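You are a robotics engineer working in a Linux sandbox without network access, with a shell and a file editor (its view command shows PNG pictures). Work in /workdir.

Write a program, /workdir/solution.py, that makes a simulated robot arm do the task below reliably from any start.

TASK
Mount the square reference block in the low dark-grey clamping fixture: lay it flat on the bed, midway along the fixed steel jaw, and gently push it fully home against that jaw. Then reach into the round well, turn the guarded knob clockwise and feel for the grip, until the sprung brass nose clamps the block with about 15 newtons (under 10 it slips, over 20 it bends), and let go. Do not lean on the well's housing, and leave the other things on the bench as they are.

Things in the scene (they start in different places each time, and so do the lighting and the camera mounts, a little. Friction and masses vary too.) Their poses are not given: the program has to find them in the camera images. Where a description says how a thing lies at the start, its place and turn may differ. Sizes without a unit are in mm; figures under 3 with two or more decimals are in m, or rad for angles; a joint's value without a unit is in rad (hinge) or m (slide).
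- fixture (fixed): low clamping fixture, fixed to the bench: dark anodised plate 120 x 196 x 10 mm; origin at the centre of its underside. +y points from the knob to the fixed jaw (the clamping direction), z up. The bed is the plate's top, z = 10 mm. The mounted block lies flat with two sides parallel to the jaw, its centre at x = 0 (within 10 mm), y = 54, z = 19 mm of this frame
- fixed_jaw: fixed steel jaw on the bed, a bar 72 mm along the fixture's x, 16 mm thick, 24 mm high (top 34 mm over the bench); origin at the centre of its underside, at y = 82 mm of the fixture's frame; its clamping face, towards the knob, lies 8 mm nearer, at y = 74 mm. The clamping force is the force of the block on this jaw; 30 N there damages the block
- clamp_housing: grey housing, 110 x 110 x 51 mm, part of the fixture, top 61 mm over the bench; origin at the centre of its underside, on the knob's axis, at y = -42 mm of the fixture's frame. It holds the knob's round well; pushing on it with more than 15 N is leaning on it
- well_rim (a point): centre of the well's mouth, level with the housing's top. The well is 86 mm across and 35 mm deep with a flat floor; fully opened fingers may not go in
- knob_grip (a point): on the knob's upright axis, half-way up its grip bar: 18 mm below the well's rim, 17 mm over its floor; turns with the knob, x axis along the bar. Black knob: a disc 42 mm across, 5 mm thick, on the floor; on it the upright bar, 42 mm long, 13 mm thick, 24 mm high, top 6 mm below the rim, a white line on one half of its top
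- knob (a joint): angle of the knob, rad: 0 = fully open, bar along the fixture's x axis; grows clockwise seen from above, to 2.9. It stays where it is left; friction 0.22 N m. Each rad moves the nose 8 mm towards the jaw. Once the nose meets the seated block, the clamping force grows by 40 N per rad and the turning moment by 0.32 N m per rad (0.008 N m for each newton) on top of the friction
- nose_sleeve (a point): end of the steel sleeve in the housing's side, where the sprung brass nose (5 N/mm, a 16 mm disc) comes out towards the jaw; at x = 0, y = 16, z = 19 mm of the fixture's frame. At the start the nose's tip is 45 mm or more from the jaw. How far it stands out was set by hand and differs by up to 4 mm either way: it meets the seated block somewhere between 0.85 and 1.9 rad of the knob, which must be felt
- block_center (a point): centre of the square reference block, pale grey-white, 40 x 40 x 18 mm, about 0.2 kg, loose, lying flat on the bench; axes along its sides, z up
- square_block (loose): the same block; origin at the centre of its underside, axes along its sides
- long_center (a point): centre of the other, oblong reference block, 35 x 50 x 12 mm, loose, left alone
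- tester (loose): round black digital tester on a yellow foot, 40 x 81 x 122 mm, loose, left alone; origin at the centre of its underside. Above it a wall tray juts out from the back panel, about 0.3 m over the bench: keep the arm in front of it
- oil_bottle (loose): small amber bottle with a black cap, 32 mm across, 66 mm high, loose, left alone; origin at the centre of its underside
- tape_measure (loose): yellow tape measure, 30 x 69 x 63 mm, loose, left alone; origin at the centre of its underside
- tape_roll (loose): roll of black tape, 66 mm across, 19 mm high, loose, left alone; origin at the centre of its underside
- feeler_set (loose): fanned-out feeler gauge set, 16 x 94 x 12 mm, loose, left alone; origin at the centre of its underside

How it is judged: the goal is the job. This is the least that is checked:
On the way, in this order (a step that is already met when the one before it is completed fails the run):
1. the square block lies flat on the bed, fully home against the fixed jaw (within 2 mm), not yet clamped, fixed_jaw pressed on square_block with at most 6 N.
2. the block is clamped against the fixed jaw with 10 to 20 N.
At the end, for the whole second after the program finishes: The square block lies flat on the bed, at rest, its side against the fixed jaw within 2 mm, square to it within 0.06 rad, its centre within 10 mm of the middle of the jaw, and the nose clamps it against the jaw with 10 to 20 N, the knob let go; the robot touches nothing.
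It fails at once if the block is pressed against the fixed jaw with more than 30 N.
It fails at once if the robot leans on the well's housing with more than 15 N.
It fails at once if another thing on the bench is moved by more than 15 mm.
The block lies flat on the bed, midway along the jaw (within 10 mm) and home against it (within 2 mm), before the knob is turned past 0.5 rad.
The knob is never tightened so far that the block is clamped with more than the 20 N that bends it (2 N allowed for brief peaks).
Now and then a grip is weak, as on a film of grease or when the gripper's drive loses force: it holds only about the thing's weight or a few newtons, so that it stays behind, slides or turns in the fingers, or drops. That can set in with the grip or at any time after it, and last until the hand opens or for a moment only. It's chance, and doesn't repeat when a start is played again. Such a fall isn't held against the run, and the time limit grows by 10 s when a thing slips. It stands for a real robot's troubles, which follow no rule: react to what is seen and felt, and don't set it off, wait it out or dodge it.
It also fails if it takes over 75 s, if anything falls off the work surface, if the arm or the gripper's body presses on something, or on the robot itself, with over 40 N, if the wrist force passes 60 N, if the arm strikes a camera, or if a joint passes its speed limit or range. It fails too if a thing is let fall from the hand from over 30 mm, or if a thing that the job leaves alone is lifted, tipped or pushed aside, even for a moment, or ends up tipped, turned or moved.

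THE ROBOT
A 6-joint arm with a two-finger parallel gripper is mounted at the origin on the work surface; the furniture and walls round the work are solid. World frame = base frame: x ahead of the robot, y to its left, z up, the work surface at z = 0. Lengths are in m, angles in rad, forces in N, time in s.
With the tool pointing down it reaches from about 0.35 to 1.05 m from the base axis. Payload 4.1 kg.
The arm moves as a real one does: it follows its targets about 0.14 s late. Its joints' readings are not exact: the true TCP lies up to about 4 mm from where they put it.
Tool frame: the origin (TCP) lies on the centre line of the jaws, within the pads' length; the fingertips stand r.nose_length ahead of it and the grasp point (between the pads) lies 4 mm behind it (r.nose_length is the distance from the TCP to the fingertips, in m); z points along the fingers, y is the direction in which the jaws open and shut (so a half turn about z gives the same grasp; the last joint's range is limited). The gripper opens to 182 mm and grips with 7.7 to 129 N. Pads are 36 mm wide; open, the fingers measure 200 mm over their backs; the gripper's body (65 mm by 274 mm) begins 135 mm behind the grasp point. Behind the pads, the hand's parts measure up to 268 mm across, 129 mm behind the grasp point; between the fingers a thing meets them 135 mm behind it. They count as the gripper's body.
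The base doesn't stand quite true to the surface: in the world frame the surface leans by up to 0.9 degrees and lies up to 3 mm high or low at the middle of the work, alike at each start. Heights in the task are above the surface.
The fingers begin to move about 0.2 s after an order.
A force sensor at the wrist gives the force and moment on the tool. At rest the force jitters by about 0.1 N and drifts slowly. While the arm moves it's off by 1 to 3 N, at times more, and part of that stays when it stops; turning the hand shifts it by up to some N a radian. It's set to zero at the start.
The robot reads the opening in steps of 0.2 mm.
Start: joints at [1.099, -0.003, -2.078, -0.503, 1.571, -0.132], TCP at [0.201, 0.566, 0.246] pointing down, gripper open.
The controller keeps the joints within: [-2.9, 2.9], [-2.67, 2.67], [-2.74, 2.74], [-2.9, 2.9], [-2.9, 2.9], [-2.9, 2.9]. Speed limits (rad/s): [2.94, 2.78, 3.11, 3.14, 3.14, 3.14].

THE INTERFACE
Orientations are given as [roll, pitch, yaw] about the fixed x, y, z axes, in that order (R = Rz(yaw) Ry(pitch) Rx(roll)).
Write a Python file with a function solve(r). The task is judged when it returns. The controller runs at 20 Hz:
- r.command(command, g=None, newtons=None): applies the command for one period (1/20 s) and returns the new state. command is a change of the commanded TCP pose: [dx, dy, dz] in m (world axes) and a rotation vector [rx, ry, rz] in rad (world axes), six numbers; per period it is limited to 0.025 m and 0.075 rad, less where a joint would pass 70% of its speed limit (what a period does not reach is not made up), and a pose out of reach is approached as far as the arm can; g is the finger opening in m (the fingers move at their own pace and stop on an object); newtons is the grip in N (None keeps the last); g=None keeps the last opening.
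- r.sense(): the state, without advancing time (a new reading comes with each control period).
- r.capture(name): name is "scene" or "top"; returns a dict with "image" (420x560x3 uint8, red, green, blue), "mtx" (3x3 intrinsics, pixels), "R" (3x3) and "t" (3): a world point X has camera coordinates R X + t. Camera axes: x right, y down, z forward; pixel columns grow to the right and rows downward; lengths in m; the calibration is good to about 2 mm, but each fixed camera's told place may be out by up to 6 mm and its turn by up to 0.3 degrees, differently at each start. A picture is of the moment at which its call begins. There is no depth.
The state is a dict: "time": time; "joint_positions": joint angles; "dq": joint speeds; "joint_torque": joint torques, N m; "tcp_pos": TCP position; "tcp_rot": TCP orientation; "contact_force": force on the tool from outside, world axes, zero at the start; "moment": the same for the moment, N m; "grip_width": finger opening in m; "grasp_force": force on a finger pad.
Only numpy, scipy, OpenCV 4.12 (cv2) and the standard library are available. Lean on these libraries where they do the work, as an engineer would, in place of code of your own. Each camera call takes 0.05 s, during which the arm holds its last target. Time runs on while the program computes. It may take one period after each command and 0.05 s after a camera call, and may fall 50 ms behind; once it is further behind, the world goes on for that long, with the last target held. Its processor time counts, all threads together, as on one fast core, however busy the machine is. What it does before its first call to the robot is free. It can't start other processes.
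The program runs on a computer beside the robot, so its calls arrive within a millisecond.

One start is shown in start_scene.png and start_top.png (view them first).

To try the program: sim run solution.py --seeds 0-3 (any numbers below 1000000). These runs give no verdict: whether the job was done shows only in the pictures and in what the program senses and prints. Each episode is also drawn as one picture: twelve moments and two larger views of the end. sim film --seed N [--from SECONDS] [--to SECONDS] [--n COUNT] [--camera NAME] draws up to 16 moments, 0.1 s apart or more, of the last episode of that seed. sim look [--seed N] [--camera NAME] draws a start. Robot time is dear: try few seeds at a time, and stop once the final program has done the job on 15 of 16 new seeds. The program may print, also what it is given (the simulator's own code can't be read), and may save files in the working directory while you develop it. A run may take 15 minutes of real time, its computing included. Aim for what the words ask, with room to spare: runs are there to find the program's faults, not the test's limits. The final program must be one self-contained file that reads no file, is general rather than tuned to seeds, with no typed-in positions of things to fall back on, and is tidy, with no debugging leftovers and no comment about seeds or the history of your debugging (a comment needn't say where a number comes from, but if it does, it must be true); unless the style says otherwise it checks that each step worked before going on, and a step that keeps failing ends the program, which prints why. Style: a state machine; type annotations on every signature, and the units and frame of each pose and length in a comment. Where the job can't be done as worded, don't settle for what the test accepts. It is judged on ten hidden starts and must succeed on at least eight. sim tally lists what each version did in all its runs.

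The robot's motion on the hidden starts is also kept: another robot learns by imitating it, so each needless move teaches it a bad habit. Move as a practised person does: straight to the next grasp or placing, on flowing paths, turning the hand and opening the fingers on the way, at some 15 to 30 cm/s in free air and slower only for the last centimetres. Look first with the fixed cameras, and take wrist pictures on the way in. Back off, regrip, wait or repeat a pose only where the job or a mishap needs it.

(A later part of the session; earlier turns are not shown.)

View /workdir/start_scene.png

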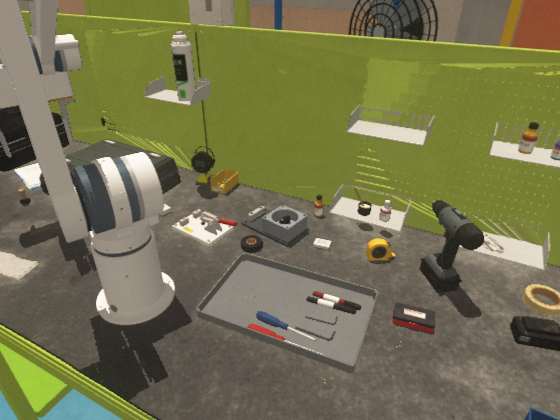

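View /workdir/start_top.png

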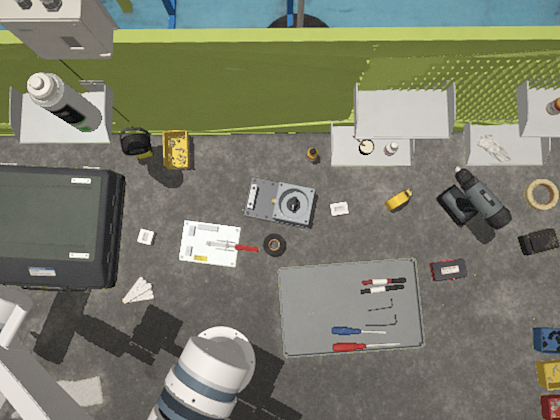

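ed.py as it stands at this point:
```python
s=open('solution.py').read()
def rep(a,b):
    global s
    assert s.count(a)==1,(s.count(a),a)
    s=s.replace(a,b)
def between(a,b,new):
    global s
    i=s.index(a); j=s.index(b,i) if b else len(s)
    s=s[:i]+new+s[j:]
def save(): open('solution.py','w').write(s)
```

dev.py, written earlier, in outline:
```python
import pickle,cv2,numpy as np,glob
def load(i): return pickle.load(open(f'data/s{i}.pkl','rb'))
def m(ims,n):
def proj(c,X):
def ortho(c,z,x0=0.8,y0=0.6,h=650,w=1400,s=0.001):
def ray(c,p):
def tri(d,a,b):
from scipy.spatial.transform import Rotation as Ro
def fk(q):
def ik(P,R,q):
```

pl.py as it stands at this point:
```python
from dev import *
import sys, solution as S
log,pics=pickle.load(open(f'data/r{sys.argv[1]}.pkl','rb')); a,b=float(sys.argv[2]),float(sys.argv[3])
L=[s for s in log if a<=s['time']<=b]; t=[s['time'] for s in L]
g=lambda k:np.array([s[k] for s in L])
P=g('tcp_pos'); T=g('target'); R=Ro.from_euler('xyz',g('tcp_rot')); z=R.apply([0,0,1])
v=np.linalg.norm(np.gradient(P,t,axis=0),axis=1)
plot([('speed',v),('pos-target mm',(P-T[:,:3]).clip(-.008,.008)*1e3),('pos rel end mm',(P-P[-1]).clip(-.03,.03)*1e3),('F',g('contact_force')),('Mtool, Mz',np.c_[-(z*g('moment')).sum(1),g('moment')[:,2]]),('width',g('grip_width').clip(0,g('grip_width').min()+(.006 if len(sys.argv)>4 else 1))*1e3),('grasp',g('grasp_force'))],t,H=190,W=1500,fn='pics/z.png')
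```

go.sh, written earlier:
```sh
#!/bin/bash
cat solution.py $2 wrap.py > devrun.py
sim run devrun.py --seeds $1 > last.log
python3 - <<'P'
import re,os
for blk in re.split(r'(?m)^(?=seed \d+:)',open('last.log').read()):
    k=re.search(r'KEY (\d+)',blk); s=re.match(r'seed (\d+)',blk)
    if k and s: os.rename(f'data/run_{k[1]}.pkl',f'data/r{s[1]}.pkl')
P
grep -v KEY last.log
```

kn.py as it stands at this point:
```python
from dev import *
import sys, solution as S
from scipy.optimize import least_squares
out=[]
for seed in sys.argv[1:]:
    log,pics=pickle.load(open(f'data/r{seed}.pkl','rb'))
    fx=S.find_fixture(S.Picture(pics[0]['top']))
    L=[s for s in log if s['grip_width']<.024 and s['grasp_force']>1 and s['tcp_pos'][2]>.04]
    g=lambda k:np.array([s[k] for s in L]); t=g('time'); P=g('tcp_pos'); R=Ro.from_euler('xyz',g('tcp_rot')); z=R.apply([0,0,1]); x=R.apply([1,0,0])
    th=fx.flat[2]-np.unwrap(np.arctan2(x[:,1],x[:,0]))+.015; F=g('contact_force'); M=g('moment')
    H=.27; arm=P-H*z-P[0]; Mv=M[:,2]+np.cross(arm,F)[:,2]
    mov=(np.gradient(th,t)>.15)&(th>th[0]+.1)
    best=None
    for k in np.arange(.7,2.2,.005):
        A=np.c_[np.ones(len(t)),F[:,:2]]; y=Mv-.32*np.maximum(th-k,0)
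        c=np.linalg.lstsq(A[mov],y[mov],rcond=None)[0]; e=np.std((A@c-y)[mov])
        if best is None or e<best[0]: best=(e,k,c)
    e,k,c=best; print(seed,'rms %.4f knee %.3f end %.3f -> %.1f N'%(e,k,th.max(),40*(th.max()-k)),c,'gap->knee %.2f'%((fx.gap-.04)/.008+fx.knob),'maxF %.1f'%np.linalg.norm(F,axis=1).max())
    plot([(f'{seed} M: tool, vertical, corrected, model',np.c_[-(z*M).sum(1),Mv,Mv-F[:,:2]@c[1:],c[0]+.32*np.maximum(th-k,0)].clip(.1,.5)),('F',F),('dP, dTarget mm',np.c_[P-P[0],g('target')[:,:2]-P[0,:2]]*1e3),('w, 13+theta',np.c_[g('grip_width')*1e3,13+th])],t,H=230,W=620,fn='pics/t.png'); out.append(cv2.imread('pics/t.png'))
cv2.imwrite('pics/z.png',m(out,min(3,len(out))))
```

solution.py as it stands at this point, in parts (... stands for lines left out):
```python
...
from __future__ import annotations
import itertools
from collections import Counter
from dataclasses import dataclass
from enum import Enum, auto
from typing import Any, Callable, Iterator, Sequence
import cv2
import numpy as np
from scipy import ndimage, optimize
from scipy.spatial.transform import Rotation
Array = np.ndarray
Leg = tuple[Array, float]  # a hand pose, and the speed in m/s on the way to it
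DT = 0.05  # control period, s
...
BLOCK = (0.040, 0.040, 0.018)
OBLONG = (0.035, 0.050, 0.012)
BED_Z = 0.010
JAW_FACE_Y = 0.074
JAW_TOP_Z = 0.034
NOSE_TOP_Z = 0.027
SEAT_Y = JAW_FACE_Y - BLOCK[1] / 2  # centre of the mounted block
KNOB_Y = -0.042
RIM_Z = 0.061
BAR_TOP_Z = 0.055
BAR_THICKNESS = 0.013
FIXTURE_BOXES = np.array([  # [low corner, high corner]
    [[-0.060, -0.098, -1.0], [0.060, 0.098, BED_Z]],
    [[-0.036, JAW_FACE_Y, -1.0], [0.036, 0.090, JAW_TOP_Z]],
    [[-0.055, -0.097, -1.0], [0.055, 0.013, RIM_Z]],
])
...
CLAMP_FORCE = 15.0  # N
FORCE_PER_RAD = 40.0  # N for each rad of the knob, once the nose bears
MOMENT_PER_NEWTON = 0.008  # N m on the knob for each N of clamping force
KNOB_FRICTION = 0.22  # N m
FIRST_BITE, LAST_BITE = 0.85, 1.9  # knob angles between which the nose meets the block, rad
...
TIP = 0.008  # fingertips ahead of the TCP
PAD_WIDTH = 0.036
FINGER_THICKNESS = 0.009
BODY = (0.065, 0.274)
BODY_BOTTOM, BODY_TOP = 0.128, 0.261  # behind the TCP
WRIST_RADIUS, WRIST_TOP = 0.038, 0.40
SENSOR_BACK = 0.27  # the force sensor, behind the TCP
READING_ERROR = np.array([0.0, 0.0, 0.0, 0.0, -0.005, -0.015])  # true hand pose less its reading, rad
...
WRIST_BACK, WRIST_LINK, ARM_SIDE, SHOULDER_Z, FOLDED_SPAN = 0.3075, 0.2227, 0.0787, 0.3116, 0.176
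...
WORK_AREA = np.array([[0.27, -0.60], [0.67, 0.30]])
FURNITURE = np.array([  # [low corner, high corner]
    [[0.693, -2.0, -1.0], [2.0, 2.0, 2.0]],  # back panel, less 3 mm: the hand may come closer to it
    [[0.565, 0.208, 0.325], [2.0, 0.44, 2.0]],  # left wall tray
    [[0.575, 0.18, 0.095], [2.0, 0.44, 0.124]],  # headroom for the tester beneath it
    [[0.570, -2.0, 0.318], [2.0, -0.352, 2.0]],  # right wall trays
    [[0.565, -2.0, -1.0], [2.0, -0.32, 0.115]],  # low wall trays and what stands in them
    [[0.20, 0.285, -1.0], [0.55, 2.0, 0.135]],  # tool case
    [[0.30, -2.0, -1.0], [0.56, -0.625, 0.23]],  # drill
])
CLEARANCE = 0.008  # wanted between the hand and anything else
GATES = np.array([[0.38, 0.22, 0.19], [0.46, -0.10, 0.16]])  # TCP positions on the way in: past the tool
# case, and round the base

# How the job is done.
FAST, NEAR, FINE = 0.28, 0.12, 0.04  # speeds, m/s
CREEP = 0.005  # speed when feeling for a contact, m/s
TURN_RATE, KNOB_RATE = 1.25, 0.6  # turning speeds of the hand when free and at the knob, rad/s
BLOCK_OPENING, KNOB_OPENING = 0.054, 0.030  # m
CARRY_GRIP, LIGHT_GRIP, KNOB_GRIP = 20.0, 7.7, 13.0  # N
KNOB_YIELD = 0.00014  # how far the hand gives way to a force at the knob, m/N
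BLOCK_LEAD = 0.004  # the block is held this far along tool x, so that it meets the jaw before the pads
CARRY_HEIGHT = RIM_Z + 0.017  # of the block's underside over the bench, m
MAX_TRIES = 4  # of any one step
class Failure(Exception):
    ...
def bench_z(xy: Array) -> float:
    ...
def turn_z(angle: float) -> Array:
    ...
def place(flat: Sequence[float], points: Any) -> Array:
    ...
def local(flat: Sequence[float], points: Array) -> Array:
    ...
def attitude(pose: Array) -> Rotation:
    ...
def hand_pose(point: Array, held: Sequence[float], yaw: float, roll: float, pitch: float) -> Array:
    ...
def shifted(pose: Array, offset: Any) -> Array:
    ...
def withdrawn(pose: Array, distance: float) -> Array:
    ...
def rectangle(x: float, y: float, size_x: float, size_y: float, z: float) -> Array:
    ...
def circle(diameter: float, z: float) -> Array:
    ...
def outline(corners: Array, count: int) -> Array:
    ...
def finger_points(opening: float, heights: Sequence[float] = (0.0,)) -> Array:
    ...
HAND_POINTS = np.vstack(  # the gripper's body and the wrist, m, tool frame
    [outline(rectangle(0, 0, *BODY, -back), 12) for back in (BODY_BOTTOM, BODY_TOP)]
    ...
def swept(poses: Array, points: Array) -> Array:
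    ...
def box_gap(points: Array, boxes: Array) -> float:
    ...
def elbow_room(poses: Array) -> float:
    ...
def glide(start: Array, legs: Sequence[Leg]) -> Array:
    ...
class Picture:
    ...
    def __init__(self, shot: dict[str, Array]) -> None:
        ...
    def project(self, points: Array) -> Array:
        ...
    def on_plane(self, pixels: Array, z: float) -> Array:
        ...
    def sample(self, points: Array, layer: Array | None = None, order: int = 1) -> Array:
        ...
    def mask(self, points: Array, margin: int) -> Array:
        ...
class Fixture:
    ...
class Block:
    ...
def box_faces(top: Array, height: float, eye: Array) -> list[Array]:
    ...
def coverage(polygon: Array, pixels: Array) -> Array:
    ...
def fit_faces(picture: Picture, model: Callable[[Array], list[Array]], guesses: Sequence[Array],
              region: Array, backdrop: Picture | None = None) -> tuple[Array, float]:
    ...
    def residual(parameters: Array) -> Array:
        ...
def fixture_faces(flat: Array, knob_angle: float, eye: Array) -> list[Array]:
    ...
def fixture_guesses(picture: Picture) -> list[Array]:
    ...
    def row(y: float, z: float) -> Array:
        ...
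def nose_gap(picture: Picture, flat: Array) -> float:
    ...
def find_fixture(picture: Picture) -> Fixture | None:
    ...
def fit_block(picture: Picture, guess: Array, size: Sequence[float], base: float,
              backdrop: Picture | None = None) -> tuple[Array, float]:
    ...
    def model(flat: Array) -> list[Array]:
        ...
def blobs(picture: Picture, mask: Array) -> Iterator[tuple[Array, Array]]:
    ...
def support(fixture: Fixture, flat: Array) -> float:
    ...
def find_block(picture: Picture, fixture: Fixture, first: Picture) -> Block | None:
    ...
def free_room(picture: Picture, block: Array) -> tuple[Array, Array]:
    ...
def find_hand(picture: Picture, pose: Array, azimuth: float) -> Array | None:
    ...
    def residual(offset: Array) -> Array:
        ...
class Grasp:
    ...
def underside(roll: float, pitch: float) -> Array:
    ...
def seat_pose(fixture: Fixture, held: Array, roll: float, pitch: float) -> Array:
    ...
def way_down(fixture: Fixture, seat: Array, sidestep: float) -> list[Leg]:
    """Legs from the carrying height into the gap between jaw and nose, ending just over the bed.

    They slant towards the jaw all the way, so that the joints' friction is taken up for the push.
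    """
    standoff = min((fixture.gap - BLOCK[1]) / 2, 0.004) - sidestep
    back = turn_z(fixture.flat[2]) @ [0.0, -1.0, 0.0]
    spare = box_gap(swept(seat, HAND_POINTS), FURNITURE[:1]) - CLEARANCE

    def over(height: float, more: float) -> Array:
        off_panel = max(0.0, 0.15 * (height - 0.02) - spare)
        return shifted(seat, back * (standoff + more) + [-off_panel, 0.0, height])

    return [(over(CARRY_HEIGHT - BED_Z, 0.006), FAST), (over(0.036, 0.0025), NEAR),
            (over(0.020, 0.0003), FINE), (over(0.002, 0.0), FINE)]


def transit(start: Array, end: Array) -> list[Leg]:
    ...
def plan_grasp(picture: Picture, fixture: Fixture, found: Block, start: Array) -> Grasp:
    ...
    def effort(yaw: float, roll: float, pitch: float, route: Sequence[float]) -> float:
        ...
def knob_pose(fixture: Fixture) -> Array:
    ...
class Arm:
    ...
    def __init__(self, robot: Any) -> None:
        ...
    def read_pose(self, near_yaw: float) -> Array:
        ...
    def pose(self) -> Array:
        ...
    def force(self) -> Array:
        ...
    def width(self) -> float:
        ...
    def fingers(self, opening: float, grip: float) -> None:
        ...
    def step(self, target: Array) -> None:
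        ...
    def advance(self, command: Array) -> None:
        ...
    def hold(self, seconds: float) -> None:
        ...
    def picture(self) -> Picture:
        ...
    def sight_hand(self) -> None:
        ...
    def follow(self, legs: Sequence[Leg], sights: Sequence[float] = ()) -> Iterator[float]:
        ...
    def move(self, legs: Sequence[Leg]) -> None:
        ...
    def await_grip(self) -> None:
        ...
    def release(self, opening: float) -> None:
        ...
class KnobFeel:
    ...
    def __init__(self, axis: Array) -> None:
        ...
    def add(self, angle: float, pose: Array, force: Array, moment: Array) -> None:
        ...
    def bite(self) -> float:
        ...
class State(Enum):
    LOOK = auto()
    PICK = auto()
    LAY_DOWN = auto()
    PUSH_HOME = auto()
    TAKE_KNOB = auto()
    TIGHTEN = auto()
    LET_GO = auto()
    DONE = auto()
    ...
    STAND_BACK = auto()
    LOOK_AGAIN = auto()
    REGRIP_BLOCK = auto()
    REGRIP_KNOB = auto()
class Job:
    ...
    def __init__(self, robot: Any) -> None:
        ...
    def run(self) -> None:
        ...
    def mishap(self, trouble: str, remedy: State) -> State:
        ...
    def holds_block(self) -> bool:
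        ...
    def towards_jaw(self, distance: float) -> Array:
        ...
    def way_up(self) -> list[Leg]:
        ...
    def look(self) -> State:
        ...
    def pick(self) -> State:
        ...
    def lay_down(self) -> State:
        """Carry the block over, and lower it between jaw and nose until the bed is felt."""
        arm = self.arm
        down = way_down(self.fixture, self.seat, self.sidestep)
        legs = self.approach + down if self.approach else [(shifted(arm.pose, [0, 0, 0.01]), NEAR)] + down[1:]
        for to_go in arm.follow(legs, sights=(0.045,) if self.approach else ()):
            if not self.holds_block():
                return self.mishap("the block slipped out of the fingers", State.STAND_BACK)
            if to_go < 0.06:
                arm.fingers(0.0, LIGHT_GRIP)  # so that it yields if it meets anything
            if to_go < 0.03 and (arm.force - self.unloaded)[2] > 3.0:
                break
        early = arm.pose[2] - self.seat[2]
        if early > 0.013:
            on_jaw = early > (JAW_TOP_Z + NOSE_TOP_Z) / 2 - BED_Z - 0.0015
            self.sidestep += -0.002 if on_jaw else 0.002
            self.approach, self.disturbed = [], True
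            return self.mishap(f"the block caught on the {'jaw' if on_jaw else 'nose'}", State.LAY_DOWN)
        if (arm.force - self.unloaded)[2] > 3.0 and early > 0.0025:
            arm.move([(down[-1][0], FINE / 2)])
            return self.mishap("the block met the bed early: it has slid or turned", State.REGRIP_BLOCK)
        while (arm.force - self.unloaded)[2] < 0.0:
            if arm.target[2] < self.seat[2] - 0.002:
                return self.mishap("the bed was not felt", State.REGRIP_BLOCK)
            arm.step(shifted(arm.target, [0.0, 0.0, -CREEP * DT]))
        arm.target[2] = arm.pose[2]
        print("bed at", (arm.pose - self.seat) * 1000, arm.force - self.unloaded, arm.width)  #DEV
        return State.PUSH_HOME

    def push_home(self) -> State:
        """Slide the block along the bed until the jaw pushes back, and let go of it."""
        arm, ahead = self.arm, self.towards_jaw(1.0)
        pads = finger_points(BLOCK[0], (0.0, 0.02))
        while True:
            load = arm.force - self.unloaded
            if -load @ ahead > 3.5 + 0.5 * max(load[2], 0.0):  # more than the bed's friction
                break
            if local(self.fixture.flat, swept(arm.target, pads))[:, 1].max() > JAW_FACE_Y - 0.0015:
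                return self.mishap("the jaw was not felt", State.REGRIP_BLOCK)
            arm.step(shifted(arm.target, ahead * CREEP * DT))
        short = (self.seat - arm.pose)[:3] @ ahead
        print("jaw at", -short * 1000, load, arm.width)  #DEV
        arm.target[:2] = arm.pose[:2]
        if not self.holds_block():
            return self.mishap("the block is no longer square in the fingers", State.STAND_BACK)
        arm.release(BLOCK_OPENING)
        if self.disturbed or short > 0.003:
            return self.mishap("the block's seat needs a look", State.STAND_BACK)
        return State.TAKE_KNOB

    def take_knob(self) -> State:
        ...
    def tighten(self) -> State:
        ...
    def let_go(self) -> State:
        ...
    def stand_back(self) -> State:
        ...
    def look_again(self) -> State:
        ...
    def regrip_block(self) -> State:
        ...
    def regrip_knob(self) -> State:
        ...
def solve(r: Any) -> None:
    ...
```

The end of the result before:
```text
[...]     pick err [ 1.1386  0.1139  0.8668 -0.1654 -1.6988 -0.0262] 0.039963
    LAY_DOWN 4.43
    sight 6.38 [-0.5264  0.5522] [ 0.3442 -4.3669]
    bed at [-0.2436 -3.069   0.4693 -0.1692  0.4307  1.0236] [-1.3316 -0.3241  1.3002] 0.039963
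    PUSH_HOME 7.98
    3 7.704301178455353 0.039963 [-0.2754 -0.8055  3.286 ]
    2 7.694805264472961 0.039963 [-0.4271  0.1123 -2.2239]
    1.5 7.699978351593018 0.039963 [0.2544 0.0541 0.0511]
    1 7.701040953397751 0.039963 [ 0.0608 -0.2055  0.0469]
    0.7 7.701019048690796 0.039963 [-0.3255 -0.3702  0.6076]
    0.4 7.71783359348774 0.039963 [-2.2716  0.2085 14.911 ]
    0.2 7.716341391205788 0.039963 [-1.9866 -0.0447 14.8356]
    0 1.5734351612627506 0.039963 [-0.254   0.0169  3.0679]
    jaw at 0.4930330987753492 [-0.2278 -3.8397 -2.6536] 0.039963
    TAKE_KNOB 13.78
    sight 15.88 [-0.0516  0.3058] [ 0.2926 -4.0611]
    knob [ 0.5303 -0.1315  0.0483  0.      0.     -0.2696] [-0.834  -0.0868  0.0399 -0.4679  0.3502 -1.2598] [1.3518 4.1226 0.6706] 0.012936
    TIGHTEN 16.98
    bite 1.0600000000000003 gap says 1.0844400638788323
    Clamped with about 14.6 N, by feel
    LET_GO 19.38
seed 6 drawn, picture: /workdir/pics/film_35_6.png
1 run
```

```bash
cd /workdir; export OMP_NUM_THREADS=1 OPENBLAS_NUM_THREADS=1; python3 - <<'E'
from ed import *
rep("(over(0.020, 0.0003), FINE), (over(0.002, 0.0), FINE)]","(over(0.020, 0.0002), FINE), (over(0.002, -0.0008), FINE)]")
rep('''        while (arm.force - self.unloaded)[2] < 0.0:
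''','''        if (arm.force - self.unloaded)[2] < -1.0:  # still hanging: take out the reading's drift
            self.unloaded = arm.force + [0.0, 0.0, BLOCK_WEIGHT]
        while (arm.force - self.unloaded)[2] < 0.0:
''')
rep("-CREEP * DT]))","-BED_CREEP * DT]))")
rep("CREEP = 0.005  # speed when feeling for a contact, m/s","BED_CREEP, JAW_CREEP = 0.005, 0.003  # speeds when feeling for a contact, m/s")
rep("OBLONG = ","BLOCK_WEIGHT = 2.0  # N\nOBLONG = ")
rep('''        while True:
            load = arm.force - self.unloaded
            if -load @ ahead > 3.5 + 0.5 * max(load[2], 0.0):  # more than the bed's friction
                break
''','''        advance = 0.0008  # the first step is longer, to break the joints free
        while True:
            load = arm.force - self.unloaded
            if -load @ ahead > 2.0 + 0.4 * max(load[2] + BLOCK_WEIGHT, 0.0):  # more than the bed's friction
                break
''')
rep('''            arm.step(shifted(arm.target, ahead * CREEP * DT))
''','''            lead = (arm.target - arm.pose)[:3] @ ahead  # kept short, or a stuck joint would catch up with a jerk
            arm.step(shifted(arm.target, ahead * min(advance, max(0.0012 - lead, 0.00003))))
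            advance = JAW_CREEP * DT
''')
rep("        arm.target[:2] = arm.pose[:2]\n","        arm.target[:2] = (arm.pose[:3] - 0.0003 * ahead)[:2]\n")
save()
E
cat > st.py <<'E'
from dev import *
import sys, solution as S
for seed in sys.argv[1:]:
    log,pics=pickle.load(open(f'data/r{seed}.pkl','rb'))
    g=lambda k:np.array([s[k] for s in log]); F=g('contact_force'); w=g('grip_width'); z=g('tcp_pos')[:,2]; gf=g('grasp_force'); t=g('time')
    blk=(w>.036)&(w<.045)&(gf>.5); kb=(w<.024)&(gf>.5); free=~blk&~kb; lt=blk&(gf<9)
    f=lambda m,c:np.linalg.norm(F[m][:,c],axis=1).max(initial=0)
    Q=g('joint_positions')
    print(seed,'push %.1f bed %.1f | blk %.1f | knob xy %.1f z %.1f | free %.1f @%.1f | q3 %.2f q6 %.2f %.2f | T %.1f'%(f(lt,[0,1]),F[lt,2].max(initial=0),f(blk&~lt,[0,1,2]),f(kb,[0,1]),f(kb,[2]),f(free,[0,1,2]),t[free][np.linalg.norm(F[free],axis=1).argmax()],Q[:,2].min(),Q[:,5].min(),Q[:,5].max(),t[-1]))
E
./go.sh 16-22,3 | grep -v -e drawn -e '^    [A-Z_]* [0-9.]*$' -e printed; python3 st.py 3 16 17 18 19 20 21 22;  python3 kn.py 3 16 17 18 19 20 21 22
```

```text
seed 16: ran (17.72 s, 0.22 s of it while the program computed)
  peaks (forces smoothed over 0.04 s; joint_speed as a share of its limit): {'wrist_N': 24.16, 'joint_speed': 0.36}
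    Fixture(flat=array([ 0.5248, -0.06  , -0.0887]), knob=0.13745634610309898, gap=0.046356516005846574) Block(flat=array([ 0.376 , -0.3225,  1.376 ]), base=0.0) 1.3760380349270307 0.0 0.0
    sight 3.97 [-3.8383 -5.2172] [-3.8383 -5.2172]
    sight 4.27 [-0.1838 -0.0674] [-4.0221 -5.2846]
    pick err [ 0.0386  0.8492 -0.0833  0.7074  1.1997  1.11  ] 0.039963
    sight 7.32 [ 0.8523 -1.756 ] [-3.1698 -7.0406]
    bed at [ 0.1304 -2.215  -0.4045  0.4349 -0.6091  0.1098] [-1.4208  1.0835  4.3592] 0.039963
    jaw at -2.1114296810504456 [ 3.3167 -4.8348  3.5417] 0.039963
    sight 11.87 [0.106  0.2821] [-3.0638 -6.7584]
    knob [ 0.5211 -0.1018  0.0485  0.      0.     -0.2262] [-0.4965  0.0867  0.2085 -0.0509 -0.2194 -1.1087] [ 1.0934 10.9799  2.3456] 0.012936
    bite 0.9500000000000002 gap says 0.9320208468339206
    Clamped with about 14.5 N, by feel
seed 17: ran (21.22 s, 0.47 s of it while the program computed)
  peaks (forces smoothed over 0.04 s; joint_speed as a share of its limit): {'wrist_N': 16.22, 'joint_speed': 0.36}
    Fixture(flat=array([ 0.5877, -0.1329, -0.0826]), knob=0.1948779342718555, gap=0.04697984256932479) Block(flat=array([0.4841, 0.0946, 2.5755]), base=0.0) 1.0046633590532186 0.18 0.0
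    sight 2.66 [-2.4724 -1.3414] [-2.4724 -1.3414]
    sight 2.91 [-0.1803  0.0259] [-2.6527 -1.3155]
    pick err [ 0.1498 -0.1153  0.1611 -0.3549 -0.182  -0.0052] 0.040425
    4.3 s: the block slipped out of the fingers
    again Block(flat=array([0.4907, 0.09  , 2.8074]), base=0.0) -0.11504479067713676 0.160082379850675 -0.25157903631709155
    sight 7.17 [-0.8504  0.2873] [-3.5031 -1.0282]
    sight 7.47 [ 0.6129 -0.2111] [-2.8902 -1.2393]
    pick err [ 0.1342 -0.6789  0.1511 -0.8812  0.0496 -0.8861] 0.040425
    sight 10.07 [-1.17   0.603] [-4.0602 -0.6363]
    bed at [ 0.0291 -2.0956  0.1949  1.4334 -0.6089  0.5236] [-0.5413 -0.0738  0.5106] 0.040656
    jaw at 0.667015003313028 [-0.2049 -2.8617 -2.2622] 0.040656
    sight 15.22 [-0.1127  0.6098] [-4.1729 -0.0265]
    knob [ 0.5838 -0.1747  0.0478 -0.     -0.28   -0.2775] [ 0.6025  0.0159  1.0407  5.4467 -4.6961 -3.0406] [-7.8546 12.5786  6.3307] 0.013398
    bite 1.0450000000000004 gap says 1.067358255437454
    Clamped with about 14.5 N, by feel
seed 18: ran (16.08 s, 0.38 s of it while the program computed)
  peaks (forces smoothed over 0.04 s; joint_speed as a share of its limit): {'wrist_N': 28.85, 'joint_speed': 0.51}
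    Fixture(flat=array([ 0.5118, -0.0471, -0.2481]), knob=0.23203043585275596, gap=0.045858790315564474) Block(flat=array([0.4163, 0.1968, 0.4548]), base=0.0) 0.4548411006996601 0.0 0.0
    sight 2.48 [ 3.8722 -0.632 ] [ 3.8722 -0.632 ]
    sight 2.73 [0.1675 0.0739] [ 4.0398 -0.5581]
    pick err [-0.0368 -0.4976 -0.0229 -1.0817  0.0406 -1.0592] 0.039963
    sight 5.38 [-3.8008  0.9821] [0.239  0.4239]
    bed at [-1.392  -1.6843  0.0951 -0.2431  1.1268  0.6176] [-1.5553  0.5467  6.1639] 0.039963
    jaw at -1.052095826344218 [-0.2771 -7.0497  8.0129] 0.039963
    sight 10.43 [1.3106 0.6493] [1.5496 1.0732]
    knob [ 0.5014 -0.0878  0.0486  0.      0.     -0.4802] [-0.3319 -1.3292  0.5663 -3.4332  0.2399 -1.8136] [-4.2341 -0.5272  4.9498] 0.012936
    bite 0.9550000000000002 gap says 0.9643792252983151
    Clamped with about 14.4 N, by feel
seed 19: ran (20.47 s, 0.37 s of it while the program computed)
  peaks (forces smoothed over 0.04 s; joint_speed as a share of its limit): {'wrist_N': 23.68, 'joint_speed': 0.47}
    Fixture(flat=array([ 0.5465, -0.1428, -0.2622]), knob=0.14831645858717424, gap=0.04825638661763354) Block(flat=array([0.4702, 0.2416, 0.419 ]), base=0.0) 1.989767366363676 0.18 -0.08
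    sight 2.51 [4.8107 2.0874] [4.8107 2.0874]
    sight 2.81 [-0.5537  0.1363] [4.257  2.2237]
    pick err [-0.0405  0.0535  0.0852  0.572   0.7884 -0.1646] 0.039963
    sight 5.96 [-1.5381  1.4685] [2.719  3.6922]
    7.4 s: the block met the bed early: it has slid or turned
    jaw at -3.2268448012279745 [ 0.0674 -7.0201  6.1001] 0.040425
    10.3 s: the block's seat needs a look
    again Block(flat=array([ 0.5584, -0.0906,  1.3198]), base=np.float64(0.01)) -0.0020034294290481205 -0.0005534469065846884 0.011265599391185432
    sight 14.07 [-1.0435  2.4649] [1.6754 6.1571]
    knob [ 0.5356 -0.1833  0.0479  0.      0.     -0.4105] [-0.9756  0.9509 -0.4912  1.5981  0.7437 -0.5388] [ 7.0047  9.7633 -5.1267] 0.012936
    bite 1.2200000000000004 gap says 1.1803647857913666
    Clamped with about 14.4 N, by feel
seed 20: ran (18.87 s, 0.38 s of it while the program computed)
  peaks (forces smoothed over 0.04 s; joint_speed as a share of its limit): {'wrist_N': 15.58, 'joint_speed': 0.36}
    Fixture(flat=array([ 0.5816, -0.0738,  0.0163]), knob=0.07454696737100208, gap=0.053159409174703895) Block(flat=array([0.5075, 0.1494, 2.9972]), base=0.0) 1.4264456413451572 0.18 0.0
    sight 2.67 [ 1.0286 -7.8843] [ 1.0286 -7.8843]
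    sight 2.92 [0.0866 0.0876] [ 1.1152 -7.7967]
    pick err [ 0.2119  0.1635  0.2112  1.1827 -0.0237 -0.4051] 0.040425
    sight 5.47 [-0.3332  0.1637] [ 0.7819 -7.633 ]
    bed at [-0.0236 -2.7021  0.1949  0.0654  0.3335  0.8488] [-0.8829  0.0348  1.3965] 0.040656
    jaw at 0.7091978295226634 [ 0.4257 -3.8667 -2.3196] 0.040656
    sight 10.82 [-0.0525 -0.0933] [ 0.7294 -7.7263]
    knob [ 0.5819 -0.1158  0.0481 -0.     -0.26   -0.0583] [ 0.6441  0.8959  0.8005  7.4954 -3.8826 -2.4881] [-4.6892 14.41   -2.0165] 0.012936
    bite 1.990000000000001 gap says 1.7194731142089887
    Clamped with about 14.5 N, by feel
seed 21: ran (17.2 s, 0.3 s of it while the program computed)
  peaks (forces smoothed over 0.04 s; joint_speed as a share of its limit): {'wrist_N': 28.38, 'joint_speed': 0.36}
    Fixture(flat=array([ 0.5375, -0.1428, -0.2421]), knob=0.03186225971750667, gap=0.048065182231338384) Block(flat=array([0.4821, 0.2245, 0.8121]), base=0.0) 0.812099273721715 0.0 0.0
    sight 2.5 [7.0032 3.4416] [7.0032 3.4416]
    sight 2.75 [ 0.1481 -0.0591] [7.1513 3.3825]
    pick err [ 0.0936 -0.7984 -0.015  -0.8348  0.1336 -1.7966] 0.039963
    sight 5.75 [-1.326  -1.9661] [5.8253 1.4164]
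    bed at [-1.7452 -2.9647  0.3652  0.1839  1.4408 -0.1954] [-0.5145 -0.0456  2.4797] 0.039963
    jaw at 0.5934370287403433 [ 0.5293 -5.7958  6.7035] 0.039963
    sight 10.9 [-1.2212  0.7609] [4.6041 2.1773]
    knob [ 0.5274 -0.1835  0.048   0.      0.     -0.2739] [-1.3953 -1.0351  0.0024 -2.9663  1.6819 -1.8611] [ 1.269  -5.7434 -5.0659] 0.012936
    bite 1.0750000000000002 gap says 1.0400100386348046
    Clamped with about 14.5 N, by feel
seed 22: ran (18.37 s, 0.42 s of it while the program computed)
  peaks (forces smoothed over 0.04 s; joint_speed as a share of its limit): {'wrist_N': 14.77, 'joint_speed': 0.38}
    Fixture(flat=array([ 0.5538, -0.1066,  0.0937]), knob=0.11668209588781508, gap=0.05257005434241109) Block(flat=array([ 0.4865,  0.218 , -0.0791]), base=0.0) 1.491692729417673 0.03 0.16
    sight 2.62 [ 1.8287 -4.766 ] [ 1.8287 -4.766 ]
    sight 2.92 [-0.237 -0.041] [ 1.5917 -4.807 ]
    pick err [0.1223 0.9144 0.3221 1.8656 0.2198 0.6353] 0.039963
    sight 5.72 [-2.1982 -0.0709] [-0.6065 -4.878 ]
    bed at [-0.5748 -2.9334  0.4167  0.0435  1.4281 -0.0112] [-1.4265  0.181   6.1884] 0.040194
    jaw at 1.5314639365079825 [ 0.2304 -6.3292  7.6245] 0.040194
    sight 11.18 [-0.3998 -0.412 ] [-1.0063 -5.29  ]
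    knob [ 0.5576 -0.1484  0.0481 -0.     -0.1    -0.023 ] [-0.5998 -0.5479  0.2255  0.7278 -0.5816 -2.5168] [ 7.9077 10.0475 -2.2368] 0.012936
    bite 1.685000000000001 gap says 1.6879388886892013
    Clamped with about 14.4 N, by feel
seed 3: ran (20.42 s, 0.62 s of it while the program computed)
  peaks (forces smoothed over 0.04 s; joint_speed as a share of its limit): {'wrist_N': 15.16, 'joint_speed': 0.37}
    Fixture(flat=array([ 0.569 , -0.0495,  0.0567]), knob=0.1691035745627717, gap=0.04810796774210639) Block(flat=array([ 0.5208, -0.4921,  2.4074]), base=0.0) 0.8365824818141179 0.09 0.08
    sight 5.42 [ 0.5471 -6.5116] [ 0.5471 -6.5116]
    sight 5.72 [-0.0192 -0.2588] [ 0.5279 -6.7704]
    pick err [ 0.2594 -0.0802  0.5378 -0.136  -0.6312  0.0601] 0.040194
    sight 9.37 [ 0.7364 -0.0204] [ 1.2642 -6.7908]
    bed at [ 0.9063 -2.8738 -0.1659  1.2297 -1.2512  0.1189] [-0.3759  0.2134  0.7489] 0.040425
    jaw at -2.382112021141357 [ 0.9931 -6.5087  8.4659] 0.040425
    sight 14.17 [0.5194 0.1302] [ 1.7837 -6.6606]
    knob [ 0.5711 -0.0915  0.0483 -0.     -0.2    -0.1124] [ 1.479   0.1611  1.3077  3.4178 -3.7922 -1.8718] [ 2.9814 14.3574 -2.0177] 0.012936
    bite 1.1900000000000004 gap says 1.1825995423260705
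    Clamped with about 14.5 N, by feel
8 run
3 push 7.5 bed 7.3 | blk 5.4 | knob xy 26.5 z 13.0 | free 3.1 @1.0 | q3 -2.59 q6 -1.89 1.18 | T 19.0
16 push 10.3 bed 8.7 | blk 5.1 | knob xy 11.6 z 21.9 | free 3.1 @0.6 | q3 -2.54 q6 -2.25 1.07 | T 16.3
17 push 2.7 bed 3.7 | blk 4.3 | knob xy 23.2 z 10.1 | free 3.8 @6.4 | q3 -2.67 q6 -1.81 1.02 | T 19.8
18 push 8.0 bed 10.5 | blk 5.7 | knob xy 20.3 z 23.7 | free 4.0 @13.9 | q3 -2.62 q6 -1.50 1.23 | T 14.7
19 push 7.8 bed 8.1 | blk 5.2 | knob xy 17.1 z 21.8 | free 3.7 @2.6 | q3 -2.69 q6 -1.66 1.36 | T 19.1
20 push 3.8 bed 3.1 | blk 5.1 | knob xy 29.5 z 8.4 | free 3.7 @3.8 | q3 -2.61 q6 -1.80 1.98 | T 17.5
21 push 6.2 bed 6.9 | blk 5.9 | knob xy 19.0 z 21.6 | free 3.7 @0.7 | q3 -2.48 q6 -1.68 1.19 | T 15.8
22 push 8.2 bed 8.4 | blk 4.8 | knob xy 13.7 z 13.0 | free 2.7 @0.8 | q3 -2.56 q6 -2.03 1.54 | T 17.0
3 rms 0.0148 knee 1.190 end 1.561 -> 14.8 N [ 0.2447 -0.0003  0.002 ] gap->knee 1.18 maxF 26.8
16 rms 0.0077 knee 0.950 end 1.321 -> 14.8 N [ 0.2202 -0.0004  0.0009] gap->knee 0.93 maxF 24.4
17 rms 0.0199 knee 1.015 end 1.419 -> 16.1 N [0.2263 0.0003 0.0061] gap->knee 1.07 maxF 24.9
18 rms 0.0123 knee 0.955 end 1.326 -> 14.8 N [ 0.2158 -0.001   0.0004] gap->knee 0.96 maxF 29.5
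19 rms 0.0095 knee 1.230 end 1.590 -> 14.4 N [ 0.2332 -0.0006 -0.0002] gap->knee 1.18 maxF 25.2
20 rms 0.0214 knee 1.970 end 2.345 -> 15.0 N [ 0.2873 -0.0041  0.0018] gap->knee 1.72 maxF 29.6
21 rms 0.0106 knee 1.075 end 1.444 -> 14.8 N [0.225  0.0006 0.0007] gap->knee 1.04 maxF 28.6
22 rms 0.0110 knee 1.675 end 2.053 -> 15.1 N [0.2249 0.001  0.0022] gap->knee 1.69 maxF 14.9
```

```bash
cd /workdir; export OMP_NUM_THREADS=1; python3 kn.py 20 17 3 16 18 21 >/dev/null; cp pics/z.png pics/k.png; python3 pl.py 19 3 10.5 w
```

View /workdir/pics/k.png

View /workdir/pics/z.png

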